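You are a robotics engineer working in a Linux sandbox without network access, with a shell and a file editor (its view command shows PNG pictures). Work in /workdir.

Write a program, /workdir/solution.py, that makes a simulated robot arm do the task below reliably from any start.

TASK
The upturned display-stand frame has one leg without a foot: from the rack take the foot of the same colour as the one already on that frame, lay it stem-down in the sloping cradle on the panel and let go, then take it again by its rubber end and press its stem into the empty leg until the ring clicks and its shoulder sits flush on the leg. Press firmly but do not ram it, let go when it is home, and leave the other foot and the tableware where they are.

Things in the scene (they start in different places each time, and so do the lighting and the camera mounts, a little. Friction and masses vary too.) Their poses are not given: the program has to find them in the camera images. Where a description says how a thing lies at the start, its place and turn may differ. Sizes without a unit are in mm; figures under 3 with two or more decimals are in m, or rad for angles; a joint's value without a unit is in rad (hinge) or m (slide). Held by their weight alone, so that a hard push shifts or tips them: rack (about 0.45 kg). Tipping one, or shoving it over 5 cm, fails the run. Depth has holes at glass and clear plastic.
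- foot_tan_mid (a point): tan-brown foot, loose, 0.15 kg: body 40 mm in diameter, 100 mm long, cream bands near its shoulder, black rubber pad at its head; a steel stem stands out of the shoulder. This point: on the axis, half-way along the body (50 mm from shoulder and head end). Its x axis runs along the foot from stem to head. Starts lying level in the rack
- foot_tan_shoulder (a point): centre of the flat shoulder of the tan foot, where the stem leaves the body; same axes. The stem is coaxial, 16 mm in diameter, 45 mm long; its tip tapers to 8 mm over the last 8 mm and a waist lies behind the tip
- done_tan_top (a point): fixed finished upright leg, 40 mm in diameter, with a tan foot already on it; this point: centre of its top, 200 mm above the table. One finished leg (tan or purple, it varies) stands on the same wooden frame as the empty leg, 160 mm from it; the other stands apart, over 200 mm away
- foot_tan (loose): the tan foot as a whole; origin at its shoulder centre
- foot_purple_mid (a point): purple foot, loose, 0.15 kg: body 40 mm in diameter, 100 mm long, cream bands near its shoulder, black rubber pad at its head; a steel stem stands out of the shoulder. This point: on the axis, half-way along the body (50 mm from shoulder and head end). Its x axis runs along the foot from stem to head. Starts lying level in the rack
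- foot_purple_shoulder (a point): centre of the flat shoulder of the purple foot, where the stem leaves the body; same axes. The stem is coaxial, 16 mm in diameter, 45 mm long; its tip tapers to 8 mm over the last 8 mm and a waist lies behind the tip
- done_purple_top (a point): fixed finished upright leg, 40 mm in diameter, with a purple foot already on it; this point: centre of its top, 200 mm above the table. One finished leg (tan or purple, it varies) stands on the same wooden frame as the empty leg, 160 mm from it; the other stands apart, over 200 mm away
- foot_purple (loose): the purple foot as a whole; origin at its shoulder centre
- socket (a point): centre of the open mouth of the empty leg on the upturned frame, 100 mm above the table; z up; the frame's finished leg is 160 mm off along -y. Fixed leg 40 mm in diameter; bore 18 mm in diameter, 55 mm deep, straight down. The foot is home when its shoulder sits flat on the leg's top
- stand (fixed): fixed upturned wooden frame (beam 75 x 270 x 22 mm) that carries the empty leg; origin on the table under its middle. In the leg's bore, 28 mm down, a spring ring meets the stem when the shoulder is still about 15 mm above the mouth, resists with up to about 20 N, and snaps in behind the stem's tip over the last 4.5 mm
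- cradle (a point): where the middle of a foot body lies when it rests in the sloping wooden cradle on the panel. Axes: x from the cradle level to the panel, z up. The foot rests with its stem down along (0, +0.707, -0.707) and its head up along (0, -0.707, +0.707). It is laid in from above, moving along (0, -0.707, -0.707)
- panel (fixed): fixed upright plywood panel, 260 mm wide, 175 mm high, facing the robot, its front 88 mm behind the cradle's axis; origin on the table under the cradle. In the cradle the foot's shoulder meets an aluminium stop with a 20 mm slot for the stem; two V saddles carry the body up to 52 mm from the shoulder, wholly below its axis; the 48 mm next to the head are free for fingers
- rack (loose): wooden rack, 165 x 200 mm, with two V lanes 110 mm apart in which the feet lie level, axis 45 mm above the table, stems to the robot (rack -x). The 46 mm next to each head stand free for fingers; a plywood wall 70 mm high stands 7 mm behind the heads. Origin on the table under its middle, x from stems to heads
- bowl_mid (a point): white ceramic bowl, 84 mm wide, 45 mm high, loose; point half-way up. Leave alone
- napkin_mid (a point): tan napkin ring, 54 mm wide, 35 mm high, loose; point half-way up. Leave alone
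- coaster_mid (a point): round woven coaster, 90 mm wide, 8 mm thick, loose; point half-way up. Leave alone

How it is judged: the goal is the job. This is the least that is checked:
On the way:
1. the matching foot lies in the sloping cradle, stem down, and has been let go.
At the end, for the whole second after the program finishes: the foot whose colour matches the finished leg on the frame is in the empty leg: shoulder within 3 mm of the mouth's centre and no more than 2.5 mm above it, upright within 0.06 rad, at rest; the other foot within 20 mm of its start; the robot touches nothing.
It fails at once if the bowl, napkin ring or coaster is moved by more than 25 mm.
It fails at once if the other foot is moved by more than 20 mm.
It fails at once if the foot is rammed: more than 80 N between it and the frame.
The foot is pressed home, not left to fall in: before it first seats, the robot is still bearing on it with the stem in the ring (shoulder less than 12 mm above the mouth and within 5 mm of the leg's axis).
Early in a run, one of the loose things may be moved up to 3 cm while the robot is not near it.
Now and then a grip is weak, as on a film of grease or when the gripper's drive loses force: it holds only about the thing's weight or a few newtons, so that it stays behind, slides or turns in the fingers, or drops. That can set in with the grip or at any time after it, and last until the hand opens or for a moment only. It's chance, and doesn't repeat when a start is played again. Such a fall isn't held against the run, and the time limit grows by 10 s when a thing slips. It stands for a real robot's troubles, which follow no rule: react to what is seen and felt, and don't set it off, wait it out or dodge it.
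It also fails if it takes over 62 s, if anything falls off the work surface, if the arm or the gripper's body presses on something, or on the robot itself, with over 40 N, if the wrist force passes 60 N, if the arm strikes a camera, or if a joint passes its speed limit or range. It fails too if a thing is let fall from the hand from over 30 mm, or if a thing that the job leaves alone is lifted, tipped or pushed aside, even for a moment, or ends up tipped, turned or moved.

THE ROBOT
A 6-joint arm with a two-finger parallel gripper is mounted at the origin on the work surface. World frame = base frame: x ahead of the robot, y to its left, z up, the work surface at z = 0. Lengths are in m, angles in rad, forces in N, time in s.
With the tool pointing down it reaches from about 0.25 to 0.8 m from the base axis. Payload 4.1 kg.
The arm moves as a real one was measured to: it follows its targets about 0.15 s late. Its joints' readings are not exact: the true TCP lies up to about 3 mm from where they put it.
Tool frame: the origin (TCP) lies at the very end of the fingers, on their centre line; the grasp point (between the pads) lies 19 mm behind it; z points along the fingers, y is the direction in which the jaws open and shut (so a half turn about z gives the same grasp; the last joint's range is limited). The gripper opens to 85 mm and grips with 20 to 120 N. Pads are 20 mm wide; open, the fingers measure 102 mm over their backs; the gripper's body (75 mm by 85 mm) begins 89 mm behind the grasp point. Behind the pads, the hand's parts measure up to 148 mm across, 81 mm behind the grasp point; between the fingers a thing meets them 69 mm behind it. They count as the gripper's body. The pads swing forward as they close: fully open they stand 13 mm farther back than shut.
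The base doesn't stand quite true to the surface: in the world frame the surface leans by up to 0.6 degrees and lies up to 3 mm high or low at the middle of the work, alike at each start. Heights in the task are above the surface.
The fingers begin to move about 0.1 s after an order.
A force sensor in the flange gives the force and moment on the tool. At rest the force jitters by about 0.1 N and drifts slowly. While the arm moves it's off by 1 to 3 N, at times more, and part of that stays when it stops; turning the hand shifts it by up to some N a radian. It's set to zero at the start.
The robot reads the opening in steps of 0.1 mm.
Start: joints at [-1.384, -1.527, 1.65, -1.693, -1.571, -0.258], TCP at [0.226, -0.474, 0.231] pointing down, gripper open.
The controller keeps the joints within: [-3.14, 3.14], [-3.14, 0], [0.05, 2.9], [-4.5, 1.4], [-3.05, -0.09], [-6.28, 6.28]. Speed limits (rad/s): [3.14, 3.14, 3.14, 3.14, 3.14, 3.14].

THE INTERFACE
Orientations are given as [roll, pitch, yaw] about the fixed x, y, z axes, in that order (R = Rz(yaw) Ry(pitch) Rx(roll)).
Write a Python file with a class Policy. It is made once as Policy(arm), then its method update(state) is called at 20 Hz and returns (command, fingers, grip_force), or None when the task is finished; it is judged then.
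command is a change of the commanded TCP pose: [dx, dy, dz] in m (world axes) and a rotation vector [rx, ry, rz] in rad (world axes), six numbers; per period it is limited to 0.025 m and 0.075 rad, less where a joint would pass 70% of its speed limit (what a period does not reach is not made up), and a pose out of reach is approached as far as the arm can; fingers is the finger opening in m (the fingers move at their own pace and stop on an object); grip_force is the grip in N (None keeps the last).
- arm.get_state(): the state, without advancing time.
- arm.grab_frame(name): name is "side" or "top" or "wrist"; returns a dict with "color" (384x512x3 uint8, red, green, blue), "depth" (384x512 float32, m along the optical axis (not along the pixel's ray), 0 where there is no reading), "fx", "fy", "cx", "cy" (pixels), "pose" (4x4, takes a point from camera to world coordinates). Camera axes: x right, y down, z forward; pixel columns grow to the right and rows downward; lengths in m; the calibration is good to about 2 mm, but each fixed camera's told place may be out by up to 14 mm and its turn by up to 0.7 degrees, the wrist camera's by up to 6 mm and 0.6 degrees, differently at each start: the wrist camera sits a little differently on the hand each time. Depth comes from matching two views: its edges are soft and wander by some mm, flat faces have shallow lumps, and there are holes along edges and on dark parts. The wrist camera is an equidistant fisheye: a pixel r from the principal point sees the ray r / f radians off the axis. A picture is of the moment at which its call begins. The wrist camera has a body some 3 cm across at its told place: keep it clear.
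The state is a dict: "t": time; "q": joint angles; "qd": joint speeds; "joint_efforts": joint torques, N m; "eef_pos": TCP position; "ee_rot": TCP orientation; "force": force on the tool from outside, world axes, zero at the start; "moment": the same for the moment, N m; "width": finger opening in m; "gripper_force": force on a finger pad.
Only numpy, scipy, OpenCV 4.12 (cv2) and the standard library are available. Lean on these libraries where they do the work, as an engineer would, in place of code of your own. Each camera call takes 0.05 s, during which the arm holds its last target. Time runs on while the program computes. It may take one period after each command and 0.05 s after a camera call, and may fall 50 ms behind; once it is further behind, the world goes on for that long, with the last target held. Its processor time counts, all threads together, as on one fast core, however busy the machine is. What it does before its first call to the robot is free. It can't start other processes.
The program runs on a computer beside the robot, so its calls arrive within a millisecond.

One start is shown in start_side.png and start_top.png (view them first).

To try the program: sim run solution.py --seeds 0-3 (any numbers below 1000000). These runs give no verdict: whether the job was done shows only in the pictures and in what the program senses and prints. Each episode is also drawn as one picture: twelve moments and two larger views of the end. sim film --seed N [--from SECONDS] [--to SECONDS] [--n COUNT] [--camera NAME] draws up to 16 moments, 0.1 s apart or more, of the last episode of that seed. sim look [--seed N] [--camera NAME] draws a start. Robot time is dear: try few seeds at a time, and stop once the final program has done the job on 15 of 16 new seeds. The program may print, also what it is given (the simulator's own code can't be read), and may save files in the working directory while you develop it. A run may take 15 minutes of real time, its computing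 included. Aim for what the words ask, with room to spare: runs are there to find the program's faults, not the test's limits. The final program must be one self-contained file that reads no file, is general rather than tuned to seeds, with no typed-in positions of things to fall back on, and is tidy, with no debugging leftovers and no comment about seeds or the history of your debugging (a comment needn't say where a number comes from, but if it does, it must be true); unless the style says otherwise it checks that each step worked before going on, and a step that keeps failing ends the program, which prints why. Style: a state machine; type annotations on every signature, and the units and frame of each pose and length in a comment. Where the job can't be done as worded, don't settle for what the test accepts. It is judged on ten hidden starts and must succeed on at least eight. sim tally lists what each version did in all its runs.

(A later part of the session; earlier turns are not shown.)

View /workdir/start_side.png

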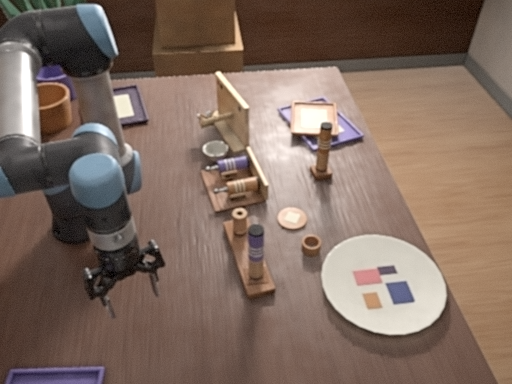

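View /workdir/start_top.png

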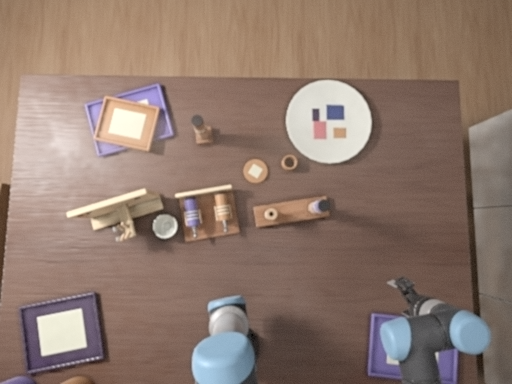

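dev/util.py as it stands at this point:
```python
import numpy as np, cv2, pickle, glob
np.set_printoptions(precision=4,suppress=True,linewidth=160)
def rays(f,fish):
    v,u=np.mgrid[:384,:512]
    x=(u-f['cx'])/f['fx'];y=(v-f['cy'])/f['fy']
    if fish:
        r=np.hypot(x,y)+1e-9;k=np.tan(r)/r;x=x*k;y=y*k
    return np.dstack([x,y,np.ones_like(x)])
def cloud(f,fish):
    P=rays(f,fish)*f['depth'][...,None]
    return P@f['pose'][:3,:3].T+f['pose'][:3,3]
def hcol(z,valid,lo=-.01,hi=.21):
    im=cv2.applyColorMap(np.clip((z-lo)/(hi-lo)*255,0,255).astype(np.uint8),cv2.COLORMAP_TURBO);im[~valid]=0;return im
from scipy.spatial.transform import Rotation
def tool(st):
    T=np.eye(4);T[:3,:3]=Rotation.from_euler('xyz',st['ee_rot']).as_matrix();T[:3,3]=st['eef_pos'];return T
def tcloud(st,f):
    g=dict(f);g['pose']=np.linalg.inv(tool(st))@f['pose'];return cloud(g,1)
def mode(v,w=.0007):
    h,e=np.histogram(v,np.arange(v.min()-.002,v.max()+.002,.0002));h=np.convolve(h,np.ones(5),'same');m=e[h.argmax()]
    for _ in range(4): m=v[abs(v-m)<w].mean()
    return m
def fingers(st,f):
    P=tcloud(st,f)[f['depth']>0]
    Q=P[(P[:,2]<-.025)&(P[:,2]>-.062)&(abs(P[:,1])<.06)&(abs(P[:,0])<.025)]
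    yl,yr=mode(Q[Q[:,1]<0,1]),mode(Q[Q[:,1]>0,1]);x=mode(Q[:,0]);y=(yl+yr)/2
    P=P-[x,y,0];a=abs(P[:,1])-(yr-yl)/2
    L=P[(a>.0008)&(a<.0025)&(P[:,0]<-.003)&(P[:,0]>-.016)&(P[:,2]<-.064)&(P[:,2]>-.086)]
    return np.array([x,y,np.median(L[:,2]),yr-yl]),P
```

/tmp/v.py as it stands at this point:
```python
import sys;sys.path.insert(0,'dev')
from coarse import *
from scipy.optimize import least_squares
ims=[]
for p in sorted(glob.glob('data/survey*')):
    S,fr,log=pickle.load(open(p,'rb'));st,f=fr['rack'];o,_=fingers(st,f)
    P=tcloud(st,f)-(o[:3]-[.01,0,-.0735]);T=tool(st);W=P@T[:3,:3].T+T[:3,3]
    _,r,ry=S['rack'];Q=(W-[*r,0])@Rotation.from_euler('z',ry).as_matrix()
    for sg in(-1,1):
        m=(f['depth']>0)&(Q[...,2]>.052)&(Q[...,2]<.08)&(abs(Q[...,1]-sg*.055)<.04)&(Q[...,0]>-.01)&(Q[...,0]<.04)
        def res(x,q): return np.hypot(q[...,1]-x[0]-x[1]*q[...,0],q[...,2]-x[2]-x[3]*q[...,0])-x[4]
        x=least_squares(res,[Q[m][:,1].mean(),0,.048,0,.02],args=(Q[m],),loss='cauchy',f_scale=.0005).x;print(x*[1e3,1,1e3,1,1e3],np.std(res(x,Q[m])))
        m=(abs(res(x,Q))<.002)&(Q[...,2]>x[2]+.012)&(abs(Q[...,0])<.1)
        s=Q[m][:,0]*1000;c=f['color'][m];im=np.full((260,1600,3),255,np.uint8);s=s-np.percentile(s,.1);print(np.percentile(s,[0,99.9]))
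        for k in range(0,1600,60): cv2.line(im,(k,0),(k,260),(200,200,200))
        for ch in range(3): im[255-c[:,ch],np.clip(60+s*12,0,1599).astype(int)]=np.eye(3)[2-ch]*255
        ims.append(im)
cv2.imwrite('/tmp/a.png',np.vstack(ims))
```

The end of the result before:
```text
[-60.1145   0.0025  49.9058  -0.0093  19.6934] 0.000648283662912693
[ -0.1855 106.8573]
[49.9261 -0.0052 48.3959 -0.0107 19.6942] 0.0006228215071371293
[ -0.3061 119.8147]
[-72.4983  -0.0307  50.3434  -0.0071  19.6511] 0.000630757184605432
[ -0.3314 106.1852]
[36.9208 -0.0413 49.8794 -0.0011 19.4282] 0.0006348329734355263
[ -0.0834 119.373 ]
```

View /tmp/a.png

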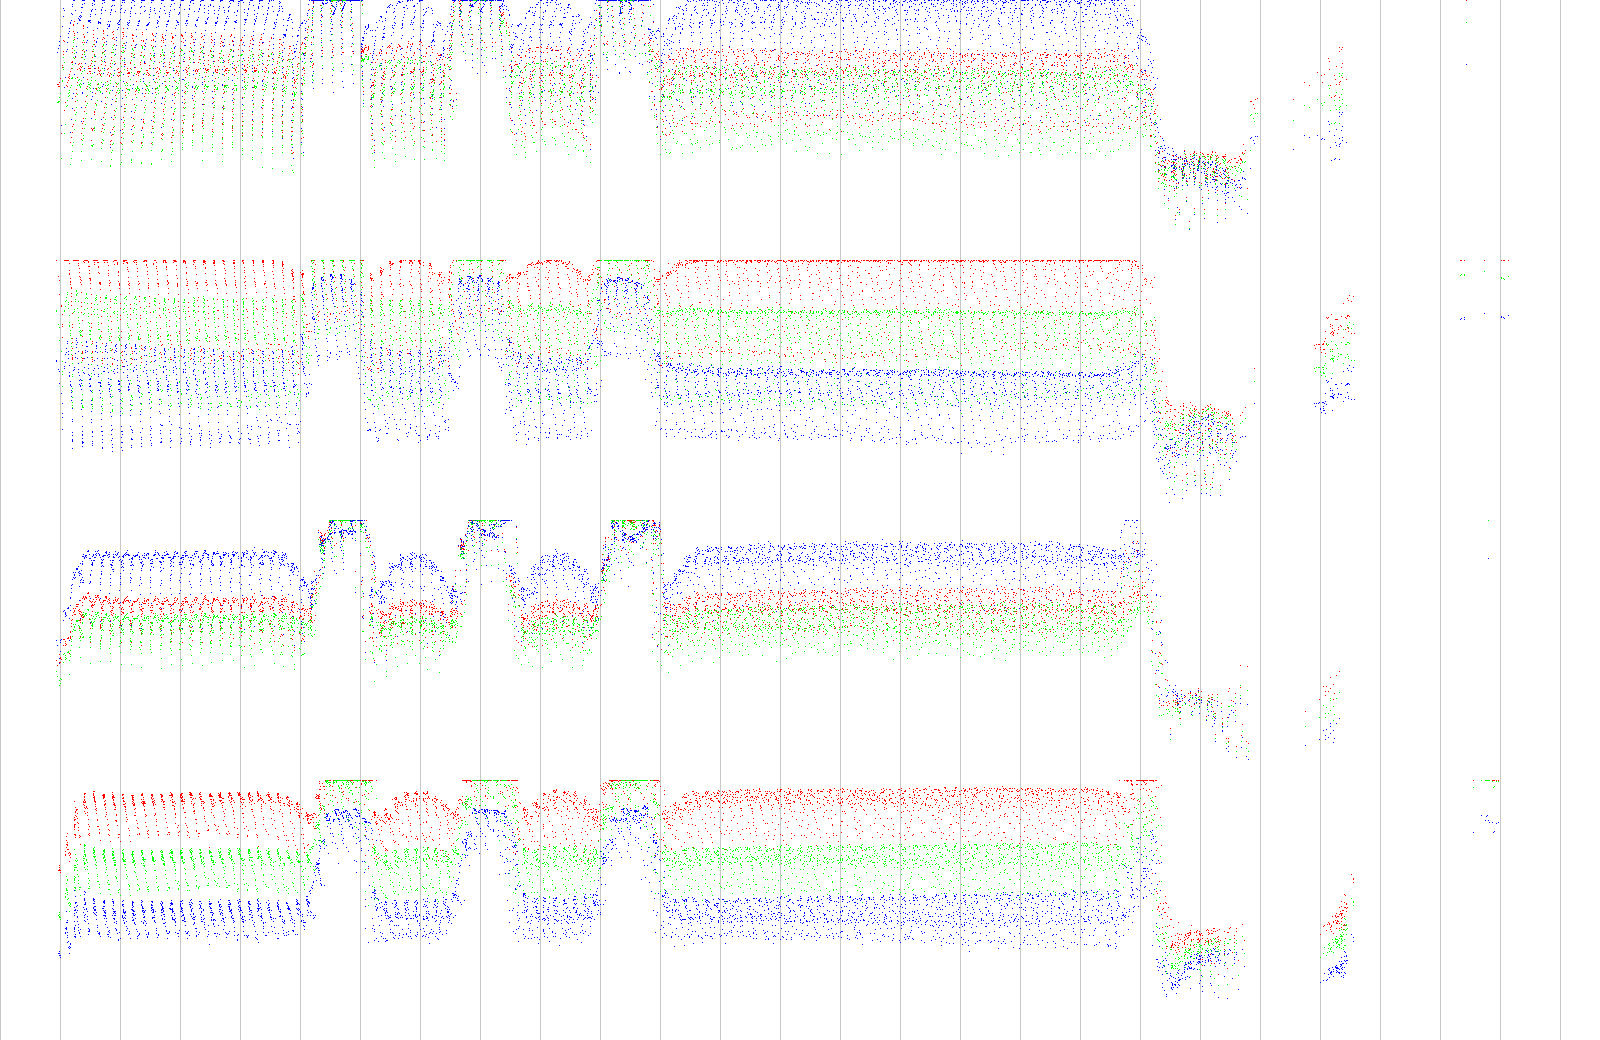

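```bash
cd /workdir; cat > solution.py <<'E'
"""Fit the matching foot to the empty leg of the stand, by way of the cradle.

Units: m, rad, N, s.  Frames:
  world   the robot's base: x ahead, y left, z up.
  tool    origin at the TCP, z along the fingers, y across the jaws, camera on the +x side.
  cradle  origin at the middle of a resting foot, x towards the panel, y along the foot from
          stem to head, z out of the saddles.
A tool pose is [x, y, z, yaw, tilt, roll] in the world; with no tilt or roll the tool points down.
"""
from __future__ import annotations

from collections import Counter
from dataclasses import dataclass
from enum import Enum, auto
from functools import lru_cache
from typing import Any, Callable, Generator, Optional

import cv2
import numpy as np
from scipy.optimize import least_squares
from scipy.spatial.transform import Rotation

Array = np.ndarray
Command = tuple[Array, float, float]  # pose change (m, rad; world), opening (m), grip (N)
Steps = Generator[Command, None, Any]  # yields one command a period

PERIOD = 0.05  # s
UP = np.array([0.0, 0.0, 1.0])  # world

# The foot; lengths in m, places along its axis from the shoulder.
RADIUS = 0.020
BODY = 0.100
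STEM = 0.045
BANDS = (0.024, 0.036, 0.048)
BAND_WIDTH = 0.005
RUBBER = 0.092
SIDE_GRIP_AT = 0.070
END_GRIP_AT = 0.080
END_GRIP_SKEW = 0.35  # rad between fingers and foot, so that the wrist camera sees foot and leg

# The fixtures; heights in m above the table, other lengths in m.
SOCKET_HEIGHT = 0.100
LEG_SPACING = 0.160
PANEL_WIDTH = 0.260
PANEL_FRONT = 0.088  # cradle x
CRADLE_HEIGHT = 0.120
CRADLE_PLATE = -0.031  # cradle z of the plate under the saddles
CRADLE_SLOPE = np.pi / 4  # rad
RACK_BOXES = (  # centre x, y and size x, y in the rack's frame, and height
    (0.0, 0.0, 0.165, 0.200, 0.010),
    (0.020, 0.055, 0.100, 0.036, 0.062),
    (0.020, -0.055, 0.100, 0.036, 0.062),
    (0.080, 0.0, 0.010, 0.200, 0.070),
)

# The hand; m in the tool frame.
GRASP_POINT = np.array([0.0, 0.0, -0.019])
PAD_EDGE = 0.010  # x of the pads' edge on the camera's side
PAD_LEDGE = -0.0735  # z of the step at the root of the fully open pads
OPEN = 0.070  # opening round a foot
GRIP = 80.0  # N

# The height map of the work area; m in the world.
CELL = 0.004
MAP_ORIGIN = np.array([0.10, -0.80])
MAP_SHAPE = (200, 400)
CRUISE = 0.26  # TCP height at which the empty hand clears everything


class Phase(Enum):
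    """The states of the job."""
    SURVEY = auto()
    VIEW_CRADLE = auto()
    PICK = auto()
    LAY = auto()
    RETAKE = auto()
    ALIGN = auto()
    PRESS = auto()
    CONFIRM = auto()
    SEARCH = auto()
    DONE = auto()


class StepFailed(Exception):
    """A step did not work; `then` is the phase to go on with, None for the same one again."""

    def __init__(self, why: str, then: Optional[Phase] = None) -> None:
        super().__init__(why)
        self.then = then


# ---------------------------------------------------------------------------------- geometry

def unit(vector: Array) -> Array:
    return vector / (np.linalg.norm(vector, axis=-1, keepdims=True) + 1e-12)


def angle_between(a: Array, b: Array) -> float:
    """Angle (rad) between two unit vectors."""
    return float(np.arccos(np.clip(a @ b, -1.0, 1.0)))


def heading(vector: Array) -> float:
    """Direction (rad) of a world vector about z."""
    return float(np.arctan2(vector[1], vector[0]))


def attitude(yaw: float, tilt: float = 0.0, roll: float = 0.0) -> Rotation:
    """Tool to world; a positive tilt (rad) leans the hand over to its camera's side."""
    return Rotation.from_euler("ZYX", [yaw, tilt, roll + np.pi])


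def pose_of(position: Array, rotation: Rotation) -> Array:
    """The tool pose with this TCP position (m, world) and tool-to-world rotation."""
    return np.r_[position, (rotation * Rotation.from_euler("x", np.pi)).as_euler("ZYX")]


def shifted(pose: Array, offset: Array) -> Array:
    """A tool pose moved by an offset (m, world)."""
    return pose + np.r_[offset, 0.0, 0.0, 0.0]


@dataclass
class Foot:
    """A foot's pose, in the world unless said otherwise."""
    shoulder: Array  # m, centre of the shoulder
    axis: Array  # unit vector from stem to head

    def at(self, along: float) -> Array:
        """The point on the axis this far (m) from the shoulder towards the head."""
        return self.shoulder + along * self.axis

    def coordinates(self, points: Array) -> tuple[Array, Array]:
        """The points' distances along the axis and their vectors out from it (m)."""
        offset = points - self.shoulder
        along = offset @ self.axis
        return along, offset - along[..., None] * self.axis

    def near(self, other: Foot, distance: float, angle: float) -> bool:
        """Whether two poses agree to within a distance (m) and an angle (rad)."""
        return bool(np.linalg.norm(self.shoulder - other.shoulder) < distance
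                    and angle_between(self.axis, other.axis) < angle)


@dataclass
class Cradle:
    """The cradle's pose in the world."""
    centre: Array  # m, middle of a resting foot
    yaw: float  # rad, direction from the cradle to the panel

    @property
    def axes(self) -> Array:
        """The cradle frame's axes as columns."""
        return Rotation.from_euler("ZX", [self.yaw, np.pi - CRADLE_SLOPE]).as_matrix() * [1, 1, -1]

    @property
    def rest(self) -> Foot:
        """The pose of a foot that lies in the cradle."""
        return Foot(self.centre - self.axes[:, 1] * BODY / 2, self.axes[:, 1])

    def local(self, points: Array) -> Array:
        """World points in the cradle frame (m)."""
        return (points - self.centre) @ self.axes


def grasp_pose(foot: Foot, along: float, rotation: Rotation) -> Array:
    """The tool pose that has the grasp point on the foot's axis, `along` m from its shoulder."""
    return pose_of(foot.at(along) - rotation.apply(GRASP_POINT), rotation)


def placing_pose(held: Foot, goal: Foot, nominal: Rotation) -> Array:
    """The tool pose nearest to `nominal` that puts a foot (tool frame) at `goal` (world)."""
    turn, _ = Rotation.align_vectors(goal.axis, nominal.apply(held.axis))
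    rotation = turn * nominal
    return pose_of(goal.shoulder - rotation.apply(held.shoulder), rotation)


# -------------------------------------------------------------------------------- perception

@lru_cache(maxsize=None)
def pixel_rays(shape: tuple[int, int], fx: float, fy: float, cx: float, cy: float,
               fisheye: bool) -> Array:
    """Each pixel's ray in the camera frame, scaled to unit depth."""
    row, column = np.indices(shape)
    x, y = (column - cx) / fx, (row - cy) / fy
    off_axis = np.hypot(x, y) + 1e-9
    scale = np.tan(off_axis) / off_axis if fisheye else 1.0
    return np.dstack([x * scale, y * scale, np.ones(shape)]).astype(np.float32)


class View:
    """One picture as coloured points (m, world)."""

    def __init__(self, frame: dict[str, Any], fisheye: bool, correction: Array) -> None:
        """`correction` (m, world) is added to the camera's told place."""
        pose = np.asarray(frame["pose"], np.float32)
        self.eye = pose[:3, 3] + correction.astype(np.float32)
        self.depth = frame["depth"]
        self.focal = frame["fx"]
        self.rays = pixel_rays(self.depth.shape, frame["fx"], frame["fy"], frame["cx"],
                               frame["cy"], fisheye) @ pose[:3, :3].T
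        self.valid = self.depth > 0
        self.points = (self.rays * self.depth[..., None] + self.eye)[self.valid]
        self.colours = frame["color"][self.valid].astype(np.float32)

    def normals(self) -> Array:
        """The points' unit normals (world), facing the camera."""
        weight = cv2.GaussianBlur(self.valid.astype(np.float32), (0, 0), 2.0)
        depth = cv2.GaussianBlur(self.depth, (0, 0), 2.0) / (weight + 1e-6)
        surface = self.rays * depth[..., None]
        down, right = cv2.Sobel(surface, -1, 0, 1), cv2.Sobel(surface, -1, 1, 0)
        return unit(np.cross(down[self.valid], right[self.valid]))


def has_colour(colours: Array, colour: str) -> Array:
    """Which RGB values could belong to the body of a foot of this colour."""
    red, green, blue = colours.T
    if colour == "purple":
        return (blue > red) & (blue > 1.15 * green)
    return (red > 1.08 * green) & (red > 1.3 * blue)


def require(points: Array, count: int, what: str) -> Array:
    """Pass the points on if there are enough of them to measure with."""
    if len(points) < count:
        raise StepFailed(f"cannot see {what}")
    return points


def densest(values: Array, width: float) -> float:
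    """The middle of the densest stretch, `width` wide, of the values."""
    ordered = np.sort(values)
    ends = np.searchsorted(ordered, ordered + width)
    first = int(np.argmax(ends - np.arange(len(ordered))))
    middle = ordered[first] + width / 2
    for _ in range(3):
        middle = values[abs(values - middle) <= width / 2].mean()
    return float(middle)


def fit_plane(points: Array, tolerances: tuple[float, ...]) -> Array:
    """[a, b, c] of the main plane z = a x + b y + c, with ever tighter tolerances (m)."""
    design = np.c_[points[:, :2], np.ones(len(points))]
    plane = np.array([0.0, 0.0, densest(points[:, 2], tolerances[0])])
    for tolerance in tolerances:
        near = abs(design @ plane - points[:, 2]) < tolerance
        plane = np.linalg.lstsq(design[near], points[near, 2], rcond=None)[0]
    return plane


def camera_correction(points: Array) -> Array:
    """The wrist camera's mounting error, from its points on the open fingers (m, tool frame)."""
    x, y, z = points.T
    pads = (abs(x) < 0.025) & (abs(y) < 0.06) & (z < -0.025) & (z > -0.062)
    left, right = (densest(require(y[pads & side], 100, "the fingers"), 0.0014)
                   for side in (y < 0, y > 0))
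    edge, middle = densest(x[pads], 0.0014), (left + right) / 2
    behind_pad = abs(y - middle) - (right - left) / 2
    ledge = ((behind_pad > 0.0008) & (behind_pad < 0.0025) & (abs(x - edge + 0.0095) < 0.0065)
             & (abs(z - PAD_LEDGE) < 0.012))
    ledge_z = np.median(require(z[ledge], 10, "the roots of the pads"))
    return np.array([PAD_EDGE - edge, -middle, PAD_LEDGE - ledge_z])


def height_map(view: View) -> Array:
    """Heights (m) above the table on the grid of the work area; 0 where nothing is seen."""
    cells = np.floor((view.points[:, :2] - MAP_ORIGIN) / CELL).astype(int)
    inside = ((cells >= 0) & (cells < MAP_SHAPE)).all(axis=1) & (view.points[:, 2] > -0.06)
    points, cells = require(view.points[inside], 1000, "the table"), cells[inside]
    table = fit_plane(points[::7], (0.02, 0.01, 0.006, 0.004))
    heights = np.full(MAP_SHAPE, -1.0, np.float32)
    above = points[:, 2] - points[:, :2] @ table[:2] - table[2]
    np.maximum.at(heights, tuple(cells.T), above.astype(np.float32))
    filled = np.where(heights < -0.5, cv2.dilate(heights, np.ones((3, 3))), heights)
    return np.clip(filled, 0.0, 0.25)


@dataclass
class Blob:
    """The top of something that stands out of the height map."""
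    centre: Array  # m, world x and y
    direction: Array  # unit vector along its length, world x and y
    length: float  # m
    height: float  # m above the table


def blobs(heights: Array, mask: Array) -> list[Blob]:
    """The connected parts of a mask on the height map."""
    count, labels, stats, _ = cv2.connectedComponentsWithStats(mask.astype(np.uint8))
    found = []
    for label in range(1, count):
        if stats[label, cv2.CC_STAT_AREA] < 12:
            continue
        part = labels == label
        height = float(np.percentile(heights[part], 90))
        top = MAP_ORIGIN + (np.argwhere(part & (heights > height - 0.02)) + 0.5) * CELL
        mean = top.mean(axis=0)
        direction = np.linalg.svd(top - mean, full_matrices=False)[2][0]
        along = (top - mean) @ direction
        found.append(Blob(mean + direction * (along.max() + along.min()) / 2, direction,
                          float(np.ptp(along)), height))
    return found


def spot_cradle(heights: Array) -> Cradle:
    """The cradle's rough pose, from the panel's top edge."""
    edges = [b for b in blobs(heights, heights > 0.14)
             if 0.15 < b.height < 0.20 and abs(b.length - PANEL_WIDTH) < 0.06]
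    if not edges:
        raise StepFailed("cannot see the panel")
    edge = min(edges, key=lambda b: abs(b.length - PANEL_WIDTH))
    inward = np.array([edge.direction[1], -edge.direction[0]])
    inward *= np.sign(inward @ edge.centre)
    return Cradle(np.r_[edge.centre - (PANEL_FRONT + 0.006) * inward, CRADLE_HEIGHT],
                  heading(inward))


def spot_legs(heights: Array) -> tuple[Array, Array, list[Array]]:
    """Rough places (m, world x and y): empty leg, the frame's finished leg, all finished legs."""
    finished = [b.centre for b in blobs(heights, heights > 0.14)
                if 0.175 < b.height < 0.225 and b.length < 0.08]
    empty = [b.centre for b in blobs(heights, heights > 0.08)
             if 0.085 < b.height < 0.115 and b.length < 0.06]
    pairs = [(abs(np.linalg.norm(a - b) - LEG_SPACING), a, b) for a in empty for b in finished]
    misfit, socket, leg = min(pairs, key=lambda pair: pair[0], default=(1.0, None, None))
    if misfit > 0.025:
        raise StepFailed("cannot see the frame's two legs")
    return socket, leg, finished


def spot_rack(heights: Array) -> tuple[Array, float]:
    """The rack's rough place (m, world x and y) and yaw (rad), by matching its relief."""
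    half = 40
    grid = np.mgrid[-half:half + 1, -half:half + 1] * CELL
    padded = cv2.copyMakeBorder(heights, half, half, half, half, cv2.BORDER_CONSTANT, value=0)
    matches = []
    for yaw in np.arange(-0.8, 0.81, 0.1):
        x = grid[0] * np.cos(yaw) + grid[1] * np.sin(yaw)
        y = grid[1] * np.cos(yaw) - grid[0] * np.sin(yaw)
        relief, window = np.zeros((2, *x.shape), np.float32)
        for centre_x, centre_y, size_x, size_y, height in RACK_BOXES:
            outside = np.maximum(abs(x - centre_x) - size_x / 2, abs(y - centre_y) - size_y / 2)
            relief[outside <= 0] = height
            window[outside <= 0.012] = 1
        error = (cv2.matchTemplate(padded ** 2, window, cv2.TM_CCORR)
                 - 2 * cv2.matchTemplate(padded, relief, cv2.TM_CCORR)) / (relief ** 2).sum() + 1
        matches.append((error.min(), np.unravel_index(error.argmin(), error.shape), yaw))
    misfit, cell, yaw = min(matches)
    if misfit > 0.55:
        raise StepFailed("cannot see the rack")
    return MAP_ORIGIN + (np.array(cell) + 0.5) * CELL, float(yaw)


def leg_colour(views: list[View], leg: Array) -> str:
    """The colour of the foot on the finished leg at this place (m, world x and y)."""
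    colours = np.vstack([view.colours[(np.linalg.norm(view.points[:, :2] - leg, axis=1) < 0.06)
                                      & (abs(view.points[:, 2] - 0.16) < 0.035)]
                         for view in views])
    votes = {colour: int(has_colour(colours, colour).sum()) for colour in ("purple", "tan")}
    loser, winner = sorted(votes, key=votes.get)
    if votes[winner] < 20 + 2 * votes[loser]:
        raise StepFailed(f"cannot tell the colour of the frame's foot: {votes}")
    return winner


def measure_cradle(view: View, rough: Cradle) -> Cradle:
    """The cradle's pose from the panel's face, the plate under the saddles and the stop."""
    points = view.points[np.linalg.norm(view.points[:, :2] - rough.centre[:2], axis=1) < 0.16]
    level = Rotation.from_euler("z", rough.yaw)
    local = level.inv().apply(points - rough.centre * [1, 1, 0])
    face = local[(abs(local[:, 0] - PANEL_FRONT) < 0.04) & (abs(local[:, 2] - 0.09) < 0.06)]
    plane = fit_plane(require(face, 500, "the panel's face")[:, [1, 2, 0]],
                      (0.01, 0.004, 0.002, 0.0015))
    table = densest(require(local[abs(local[:, 2]) < 0.02, 2], 500, "the table"), 0.003)
    centre = [plane @ [0.0, CRADLE_HEIGHT, 1.0] - PANEL_FRONT, 0.0, table + CRADLE_HEIGHT]
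    cradle = Cradle(rough.centre * [1, 1, 0] + level.apply(centre),
                    rough.yaw - float(np.arctan(plane[0])))

    x, y, z = cradle.local(points).T
    plate = (abs(x - 0.058) < 0.02) & (abs(y + 0.025) < 0.05) & (abs(z - CRADLE_PLATE) < 0.035)
    rise = densest(require(z[plate], 300, "the cradle's plate"), 0.003) - CRADLE_PLATE
    cradle.centre += rise * (cradle.axes[:, 2] - cradle.axes[:, 1])

    x, y, z = cradle.local(points).T
    stop = (abs(abs(x) - 0.016) < 0.005) & (abs(y + BODY / 2) < 0.006) & (abs(z + 0.004) < 0.004)
    slide = densest(require(y[stop], 20, "the cradle's stop"), 0.003) + BODY / 2
    cradle.centre += slide * cradle.axes[:, 1]
    return cradle


def fit_cylinder(points: Array, guess: Foot) -> Foot:
    """Move a foot's axis so that its body fits the points (m, world)."""
    across = np.linalg.svd(guess.axis[None])[2][1:]
    points = points[::1 + len(points) // 1500]

    def moved(change: Array) -> Foot:
        return Foot(guess.shoulder + change[:2] @ across, unit(guess.axis + change[2:] @ across))

    def misfit(change: Array) -> Array:
        return np.linalg.norm(moved(change).coordinates(points)[1], axis=1) - RADIUS

    return moved(least_squares(misfit, np.zeros(4), loss="cauchy", f_scale=0.0007,
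                               x_scale=[1, 1, 20, 20], max_nfev=12).x)


def on_body(foot: Foot, points: Array, normals: Array, tolerance: float) -> tuple[Array, Array]:
    """Which points lie on the foot's cylinder, and how far along its axis each is (m)."""
    along, out = foot.coordinates(points)
    distance = np.linalg.norm(out, axis=1)
    facing = (out * normals).sum(axis=1) > 0.85 * distance
    return (abs(distance - RADIUS) < tolerance) & facing, along


def match_bands(line: Foot, along: Array, colours: Array, colour: str) -> Optional[Foot]:
    """The foot whose bands and rubber match the colours seen along a line (m), if any."""
    step, reach = 0.0005, 0.2
    places = np.arange(-reach, reach, step) + step / 2

    def profile(weights: Array) -> Array:
        total = np.histogram(along, len(places), (-reach, reach), weights=weights)[0]
        return cv2.GaussianBlur(total[None].astype(np.float32), (0, 0), 1.2)[0]

    count = profile(np.ones(len(along)))
    seen = count > 0.8
    if seen.sum() * step < 0.04:
        return None
    whiteness = np.interp(places, places[seen], profile(colours.min(axis=1))[seen] / count[seen])
    offsets = np.arange(-44, 45) * step
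    stripes = sum(abs(offsets + BANDS[1] - band) <= BAND_WIDTH / 2 for band in BANDS)
    match = cv2.matchTemplate(whiteness[None].astype(np.float32),
                              stripes[None].astype(np.float32), cv2.TM_CCOEFF_NORMED)[0]
    match[np.convolve(seen, np.ones(len(offsets)), "valid") < 0.7 * len(offsets)] = 0
    if match.max() < 0.7:
        return None
    middle_band = places[match.argmax() + len(offsets) // 2]

    body = profile(has_colour(colours, colour).astype(float)) > 0.5 * count + 0.1
    brightness = colours.max(axis=1)
    dark = profile((brightness < 0.55 * np.median(brightness)).astype(float)) > 0.5 * count + 0.1

    def evidence(sign: float) -> float:
        place = sign * (places - middle_band) + BANDS[1]
        rubber = (place > RUBBER) & (place < BODY)
        return body[(place > 0) & (place < RUBBER)].sum() + 3 * dark[rubber].sum()

    sign = max((1.0, -1.0), key=evidence)
    return Foot(line.at(middle_band - sign * BANDS[1]), sign * line.axis)


def find_foot(view: View, colour: str, centre: Array, reach: float,
              legs: list[Array]) -> Optional[Foot]:
    """The loose foot of this colour within `reach` (m) of `centre` (m, world), if it is seen.

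    Stepping one radius in along the normals gathers a foot's surface onto its axis; lines through
    the gathered points are then tried for the bands.  The finished `legs` are left out.
    """
    keep = np.linalg.norm(view.points - centre, axis=1) < reach
    points, normals, colours = view.points[keep], view.normals()[keep], view.colours[keep]
    cores = points - RADIUS * normals
    coloured = has_colour(colours, colour)
    for leg in legs:
        coloured &= ((np.linalg.norm(cores[:, :2] - leg, axis=1) > 0.04) | (cores[:, 2] < 0.09))
    cores = cores[coloured]
    voxel = 0.004
    keys = np.floor((cores - centre) / voxel).astype(np.int64) @ [1, 1 << 12, 1 << 24]
    members = np.unique(keys, return_inverse=True)[1]
    area = (view.depth[view.valid][keep][coloured] / view.focal) ** 2
    cores = cores[np.bincount(members, area)[members] > 1.7 * voxel ** 2]
    cores = cores[::1 + len(cores) // 1500]

    random = np.random.default_rng(0)
    for _ in range(5):
        if len(cores) < 30:
            break
        first, second = cores[random.integers(len(cores), size=(2, 1500))]
        apart = np.flatnonzero(abs(np.linalg.norm(first - second, axis=1) - 0.05) < 0.035)[:120]
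        if not len(apart):
            break
        lines = [Foot((first[i] + second[i]) / 2, unit(first[i] - second[i])) for i in apart]
        supports = [(abs(along) < 0.07) & (np.linalg.norm(out, axis=1) < 0.003)
                    for along, out in (line.coordinates(cores) for line in lines)]
        best = int(np.argmax(np.sum(supports, axis=1)))
        line, cores = lines[best], cores[~supports[best]]
        surface, along = on_body(line, points, normals, 0.004)
        surface &= coloured & (abs(along) < 0.07)
        if surface.sum() < 80:
            continue
        line = fit_cylinder(points[surface], line)
        surface, along = on_body(line, points, normals, 0.0025)
        foot = match_bands(line, along[surface], colours[surface], colour)
        if foot is not None:
            surface, along = on_body(foot, points, normals, 0.0025)
            return fit_cylinder(points[surface & (along > 0.004) & (along < RUBBER)], foot)
    return None


def measure_socket(view: View, rough: Array, foot: Foot) -> Array:
    """The centre of the empty leg's mouth (m, world), from its top and its side."""
    points = view.points[(np.linalg.norm(view.points[:, :2] - rough[:2], axis=1) < 0.06)
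                         & (abs(view.points[:, 2] - rough[2] + 0.02) < 0.035)]
    along, out = foot.coordinates(points)
    points = points[(along < -STEM - 0.003) | (np.linalg.norm(out, axis=1) > 0.011)]
    high = require(points[abs(points[:, 2] - rough[2]) < 0.012], 150, "the empty leg's top")
    height = densest(high[:, 2], 0.002)
    guess = high[abs(high[:, 2] - height) < 0.0015, :2].mean(axis=0)
    side = points[(points[:, 2] < height - 0.006)
                  & (abs(np.linalg.norm(points[:, :2] - guess, axis=1) - RADIUS) < 0.007)]
    require(side, 150, "the empty leg's side")
    fit = least_squares(lambda centre: np.linalg.norm(side[:, :2] - centre, axis=1) - RADIUS,
                        guess.astype(float), loss="cauchy", f_scale=0.0007)
    if np.median(abs(fit.fun)) > 0.0015:
        raise StepFailed("what stands at the socket's place is not a round leg")
    return np.r_[fit.x, height]


# ------------------------------------------------------------------------------------ motion

class Robot:
    """Motions, grips and looks, each a generator of commands."""

    def __init__(self, arm: Any) -> None:
        self.arm = arm
        self.state = arm.get_state()
        self.target = self.pose  # the commanded tool pose
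        self.opening = 0.085  # m, commanded
        self.holding = False
        self.camera_shift = np.zeros(3)  # m, tool frame: true less told place of the wrist camera

    @property
    def position(self) -> Array:
        """The TCP (m, world)."""
        return np.array(self.state["eef_pos"])

    @property
    def rotation(self) -> Rotation:
        """Tool to world."""
        return Rotation.from_euler("xyz", self.state["ee_rot"])

    @property
    def pose(self) -> Array:
        """The measured tool pose."""
        return pose_of(self.position, self.rotation)

    @property
    def force(self) -> Array:
        """The force on the tool (N, world), with the sensor's wandering offset."""
        return np.array(self.state["force"])

    def look(self, camera: str = "wrist") -> View:
        wrist = camera == "wrist"
        correction = self.rotation.apply(self.camera_shift) if wrist else np.zeros(3)
        return View(self.arm.grab_frame(camera), wrist, correction)

    def in_hand(self, foot: Foot) -> Foot:
        """A foot's world pose in the tool frame."""
        to_tool = self.rotation.inv()
        return Foot(to_tool.apply(foot.shoulder - self.position), to_tool.apply(foot.axis))

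    def step(self, pose: Array) -> Steps:
        """Command a tool pose for one period."""
        turn = attitude(*pose[3:]) * attitude(*self.target[3:]).inv()
        change = np.r_[pose[:3] - self.target[:3], turn.as_rotvec()]
        self.target = pose
        yield change, self.opening, GRIP
        if self.holding and self.state["width"] < 1.5 * RADIUS:
            self.holding = False
            raise StepFailed("the foot slipped out of the hand", Phase.SEARCH)

    def wait(self, seconds: float) -> Steps:
        for _ in range(round(seconds / PERIOD)):
            yield from self.step(self.target)

    def settle(self) -> Steps:
        """Wait until the arm has caught up with its target."""
        yield from self.wait(0.15)
        for _ in range(20):
            if np.abs(self.state["qd"]).max() < 0.012:
                return
            yield from self.step(self.target)

    def tare(self) -> Steps:
        """Return the force (N, world) read at rest."""
        readings = []
        for _ in range(3):
            yield from self.step(self.target)
            readings.append(self.force)
        return np.mean(readings, axis=0)

    def unwound(self, poses: tuple[Array, ...]) -> Array:
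        """The path from the target through the poses, yaws chosen to suit the last joint."""
        path = np.array([self.target, *poses])
        path[:, 3] = np.unwrap(path[:, 3])
        for pose in path[1:]:
            joint = self.state["q"][5] + heading(pose) - heading(path[0]) - pose[3] + path[0, 3]
            if abs(joint) > 5.4:
                pose[3] += 2 * np.pi * np.sign(joint)
        return path

    def move(self, *poses: Array, speed: float = 0.45, guard: float = 25.0) -> Steps:
        """Pass through tool poses at up to `speed` (m/s); a jolt over `guard` (N) stops the arm."""
        path = self.unwound(poses)
        legs = np.diff(path, axis=0)
        durations = np.maximum(np.linalg.norm(legs[:, :3], axis=1) / speed,
                               np.linalg.norm(legs[:, 3:], axis=1) / 1.3)
        times = np.r_[0.0, np.cumsum(durations + 1e-6)]
        ramp = np.hanning(int(np.clip(times[-1] / PERIOD, 3, 9)) + 2)[1:-1]
        clock = np.arange(2 - len(ramp), times[-1] / PERIOD + len(ramp)) * PERIOD
        samples = np.array([np.convolve(np.interp(clock, times, column), ramp / ramp.sum(), "valid")
                            for column in path.T]).T
        usual = self.force
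        for index, pose in enumerate(samples):
            yield from self.step(pose)
            if np.linalg.norm(self.force - usual) > guard:
                yield from self.back_out(samples[max(index - 8, 0):index + 1])
                raise StepFailed("the hand met something on its way")
            usual += 0.1 * (self.force - usual)
        yield from self.settle()
        if np.linalg.norm(self.position - self.target[:3]) > 0.004:
            self.target = self.pose
            raise StepFailed("the arm did not reach its target")

    def back_out(self, trail: Array) -> Steps:
        """Retrace the tool poses last commanded, starting from where the lagging arm is."""
        for pose in trail[::-2]:
            yield from self.step(pose)
        yield from self.settle()

    def set_fingers(self, opening: float) -> Steps:
        """Order an opening (m) and wait for the fingers to stop."""
        self.holding = False
        self.opening = opening
        yield from self.wait(0.2)
        for _ in range(30):
            before = self.state["width"]
            yield from self.step(self.target)
            if abs(self.state["width"] - before) < 0.0003:
                return

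    def grip(self) -> Steps:
        yield from self.set_fingers(0.0)
        if abs(self.state["width"] - 2 * RADIUS) > 0.005:
            raise StepFailed(f"the fingers closed to {self.state['width']:.3f} m", Phase.SEARCH)
        self.holding = True

    def let_go(self) -> Steps:
        yield from self.set_fingers(OPEN)
        if self.state["width"] < 2 * RADIUS + 0.005:
            raise StepFailed("the fingers did not open")

    def feel(self, direction: Array, distance: float, speed: float, limit: float,
             zero: Array) -> Steps:
        """Creep `distance` (m) along a world direction, giving way to sideways forces.

        Returns whether the force against it passed `limit` (N) over the reading `zero` (N, world).
        """
        for _ in range(int(np.ceil(distance / (speed * PERIOD)))):
            advance = min(speed * PERIOD, distance)
            distance -= advance
            force = self.force - zero
            against = -force @ direction
            if against > limit:
                ahead = (self.target[:3] - self.position) @ direction
                yield from self.step(shifted(self.target, -direction * min(ahead, 0.2 * speed)))
                return True
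            sideways = force + against * direction
            give = unit(sideways) * np.clip((np.linalg.norm(sideways) - 2.5) * 2e-5, 0.0, 0.0004)
            yield from self.step(shifted(self.target, advance * direction + give))
        return False


# ------------------------------------------------------------------------------------- the job

class Policy:
    """The state machine: each phase checks its own result and names the next phase."""

    TRIES = 4  # failures of one phase that end the program

    def __init__(self, arm: Any) -> None:
        self.robot = Robot(arm)
        self.colour = ""
        self.heights = np.zeros(MAP_SHAPE)  # m above the table, at the start
        self.legs: list[Array] = []  # m, world x and y of the finished legs
        self.cradle: Optional[Cradle] = None
        self.socket: Optional[Array] = None  # m, world: centre of the mouth
        self.socket_yaw = 0.0  # rad, world: from the finished leg to the empty one
        self.foot: Optional[Foot] = None  # where the foot was last seen or put
        self.held: Optional[Foot] = None  # tool frame: how it was last seen to sit in the hand
        self.machine = self.run()

    def update(self, state: dict[str, Any]) -> Optional[Command]:
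        self.robot.state = state
        return next(self.machine, None)

    def run(self) -> Steps:
        handlers: dict[Phase, Callable[[], Steps]] = {
            Phase.SURVEY: self.survey, Phase.VIEW_CRADLE: self.view_cradle, Phase.PICK: self.pick,
            Phase.LAY: self.lay, Phase.RETAKE: self.retake, Phase.ALIGN: self.align,
            Phase.PRESS: self.press, Phase.CONFIRM: self.confirm, Phase.SEARCH: self.search,
        }
        failures: Counter[Phase] = Counter()
        phase = Phase.SURVEY
        while phase is not Phase.DONE:
            try:
                phase = yield from handlers[phase]()
            except StepFailed as failure:
                failures[phase] += 1
                print(f"{self.robot.state['t']:.1f} s, {phase.name}: {failure}")
                if failures[phase] >= self.TRIES:
                    print(f"Giving up: {phase.name} failed {self.TRIES} times.")
                    return
                phase = failure.then or phase
        print(f"{self.robot.state['t']:.1f} s: the {self.colour} foot is home.")

    def see_foot(self, view: View, centre: Array, reach: float = 0.12) -> Foot:
        """Find the foot within `reach` (m) of `centre` (m, world)."""
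        foot = find_foot(view, self.colour, centre, reach, self.legs)
        if foot is None:
            raise StepFailed("the foot is not where it was expected", Phase.SEARCH)
        self.foot = foot
        return foot

    def see_held(self, view: View) -> Foot:
        """Measure how the foot sits in the hand; returns its world pose."""
        foot = self.see_foot(view, self.robot.position, 0.13)
        self.held = self.robot.in_hand(foot)
        return foot

    def survey(self) -> Steps:
        """Calibrate the wrist camera on the fingers and find the fixtures from above."""
        robot = self.robot
        yield from robot.wait(PERIOD)
        wrist, top, side = (robot.look(camera) for camera in ("wrist", "top", "side"))
        robot.camera_shift += camera_correction(
            robot.rotation.inv().apply(wrist.points - robot.position))
        self.heights = height_map(top)
        self.cradle = spot_cradle(self.heights)
        socket, leg, self.legs = spot_legs(self.heights)
        self.socket, self.socket_yaw = np.r_[socket, SOCKET_HEIGHT], heading(socket - leg)
        self.colour = leg_colour([top, side], leg)
        rack, yaw = spot_rack(self.heights)
        axis = np.array([np.cos(yaw), np.sin(yaw), 0.0])
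        self.foot = Foot(np.r_[rack, 0.045] - 0.03 * axis, axis)
        robot.opening = OPEN
        return Phase.VIEW_CRADLE

    def view_cradle(self) -> Steps:
        """Measure the empty cradle from above."""
        robot, cradle = self.robot, self.cradle
        over = np.r_[cradle.centre[:2], CRUISE - 0.02, cradle.yaw + np.pi / 2, 0.0, 0.0]
        yield from robot.move(np.r_[robot.target[:2], CRUISE, robot.target[3:]], over)
        self.cradle = measure_cradle(robot.look(), cradle)
        return Phase.PICK

    def pick(self) -> Steps:
        """Take the lying foot across its body."""
        robot = self.robot
        middle = self.foot.at(BODY / 2)
        yield from robot.move(np.r_[middle[:2], 0.22, heading(-self.foot.axis), 0.0, 0.0])
        foot = self.see_foot(robot.look(), middle, 0.16)
        for back in (0.05, 0.0):
            rotation = attitude(heading(-foot.axis), float(np.arcsin(foot.axis[2])))
            grasp = grasp_pose(foot, SIDE_GRIP_AT, rotation)
            yield from robot.move(shifted(grasp, UP * back), speed=0.3 if back else 0.12, guard=12)
            if back:
                foot = self.see_foot(robot.look(), foot.at(BODY / 2))
        yield from robot.grip()
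        self.held = robot.in_hand(foot)
        yield from robot.move(shifted(robot.target, UP * 0.05), speed=0.15)
        self.see_held(robot.look())
        return Phase.LAY

    def lay(self) -> Steps:
        """Lay the foot in the cradle and let go."""
        robot, rest = self.robot, self.cradle.rest
        out = self.cradle.axes[:, 2]
        nominal = attitude(self.cradle.yaw + np.pi / 2, CRADLE_SLOPE)
        goal = Foot(rest.at(0.003), rest.axis)
        above = shifted(placing_pose(self.held, goal, nominal), 0.045 * out)
        yield from robot.move(np.r_[robot.target[:2], 0.19, robot.target[3:]],
                              np.r_[above[:2], 0.21, above[3:]], above, speed=0.3)
        self.see_held(robot.look())
        yield from robot.move(shifted(placing_pose(self.held, goal, nominal), 0.004 * out),
                              speed=0.08, guard=8)
        zero = yield from robot.tare()
        yield from robot.feel(-out, 0.005, 0.008, 4.0, zero)
        yield from robot.settle()
        yield from robot.let_go()
        yield from robot.move(shifted(robot.target, 0.03 * out), speed=0.15)
        self.foot = rest
        return Phase.RETAKE

    def retake(self) -> Steps:
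        """See that the foot lies in the cradle, then take it by its rubber end."""
        robot, rest = self.robot, self.cradle.rest
        rotation = attitude(self.cradle.yaw + np.pi / 2, END_GRIP_SKEW - CRADLE_SLOPE)
        back = rotation.apply([0.0, 0.0, -0.05])
        yield from robot.move(shifted(grasp_pose(rest, END_GRIP_AT, rotation), back))
        foot = self.see_foot(robot.look(), self.cradle.centre)
        if not foot.near(rest, 0.006, 0.1):
            raise StepFailed("the foot is not seated in the cradle", Phase.SEARCH)
        yield from robot.move(grasp_pose(foot, END_GRIP_AT, rotation), speed=0.12, guard=12)
        yield from robot.grip()
        yield from robot.move(shifted(robot.target, UP * 0.06), speed=0.15)
        self.see_held(robot.look())
        return Phase.ALIGN

    def over_socket(self, gap: float) -> Array:
        """The tool pose that holds the foot upright, its tip `gap` (m) above the mouth."""
        return placing_pose(self.held, Foot(self.socket + UP * (STEM + gap), UP),
                            attitude(self.socket_yaw, END_GRIP_SKEW))

    def align(self) -> Steps:
        """Bring the stem over the mouth, measuring both in the same picture."""
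        robot = self.robot
        yield from robot.move(self.over_socket(0.04), speed=0.35)
        for _ in range(4):
            view = robot.look()
            foot = self.see_held(view)
            self.socket = measure_socket(view, self.socket, foot)
            if foot.near(Foot(self.socket + UP * (STEM + 0.008), UP), 0.0015, 0.02):
                return Phase.PRESS
            yield from robot.move(self.over_socket(0.008), speed=0.12, guard=10)
        raise StepFailed("the foot does not stay over the mouth")

    def press(self) -> Steps:
        """Feed the stem into the bore and press it through the ring onto the shoulder."""
        robot = self.robot
        zero = yield from robot.tare()
        yield from robot.step(self.over_socket(0.008))
        if (yield from robot.feel(-UP, 0.034, 0.02, 10.0, zero)):
            yield from robot.move(self.over_socket(0.008), speed=0.08)
            raise StepFailed("the stem did not enter the bore", Phase.ALIGN)
        if not (yield from robot.feel(-UP, 0.0165, 0.01, 36.0, zero)):
            yield from robot.feel(-UP, 0.006, 0.003, 25.0, zero)
        yield from robot.settle()
        return Phase.CONFIRM

    def confirm(self) -> Steps:
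        """Let go, draw back and see that the shoulder sits on the leg."""
        robot = self.robot
        yield from robot.let_go()
        yield from robot.move(shifted(robot.target, robot.rotation.apply([0.0, 0.0, -0.06])),
                              speed=0.15)
        foot = self.see_foot(robot.look(), self.socket + UP * BODY / 2)
        if not foot.near(Foot(self.socket, UP), 0.002, 0.05):
            raise StepFailed("the foot is not home", Phase.SEARCH)
        return Phase.DONE

    def search(self) -> Steps:
        yield from self.robot.wait(1.0)
        raise StepFailed("no search yet")
E
cat > /tmp/v.py <<'E'
import sys,time;sys.path.insert(0,'dev');sys.path.insert(0,'.')
from util import *
import solution as s
Z=np.zeros(3)
for p in sorted(glob.glob('data/start*')):
    st,fr=pickle.load(open(p,'rb'));t=time.process_time()
    top,side=s.View(fr['top'],False,Z),s.View(fr['side'],False,Z)
    H=s.height_map(top);so,leg,legs=s.spot_legs(H)
    print(s.spot_cradle(H),so,len(legs),[s.leg_colour([top,side],l) for l in legs],s.leg_colour([top,side],leg),s.spot_rack(H),time.process_time()-t)
for p in sorted(glob.glob('data/survey*')):
    S,fr,log=pickle.load(open(p,'rb'));st,f=fr['start'];T=tool(st)
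    sh=s.camera_correction((s.View(f,True,Z).points-T[:3,3])@T[:3,:3]);print(sh)
    V={n:s.View(f,True,tool(st)[:3,:3]@sh) for n,(st,f) in fr.items()}
    for n in('cr0','cr1','cr3'):
        try: c=s.measure_cradle(V[n],s.Cradle(np.r_[S['cradle'],.12],S['pyaw']));print(n,c)
        except s.StepFailed as e: print(n,e)
    print(c.axes)
    for n in('sock','sock2'): print(s.measure_socket(V[n],np.r_[S['sock'],.1],s.Foot(np.array([0,0,1.]),s.UP)))
    for n in V:
      for col in('purple','tan'):
        t=time.process_time();print(n,col,s.find_foot(V[n],col,np.r_[S['rack'][1],.045],.16 if n=='rack' else .5,[S['leg']]),'%.3f'%(time.process_time()-t))
E
python3 /tmp/v.py
```

```text
Cradle(centre=array([0.5293, 0.4089, 0.12  ]), yaw=0.2842450439804913) [ 0.4501 -0.256 ] 2 ['purple', 'tan'] purple (array([ 0.45 , -0.018]), -2.220446049250313e-16) 0.28249618200000004
Traceback (most recent call last):
  File "/tmp/v.py", line 9, in <module>
    print(s.spot_cradle(H),so,len(legs),[s.leg_colour([top,side],l) for l in legs],s.leg_colour([top,side],leg),s.spot_rack(H),time.process_time()-t)
                                         ~~~~~~~~~~~~^^^^^^^^^^^^^^
  File "/workdir/solution.py", line 362, in leg_colour
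    raise StepFailed(f"cannot tell the colour of the frame's foot: {votes}")
solution.StepFailed: cannot tell the colour of the frame's foot: {'purple': 0, 'tan': 1}
```

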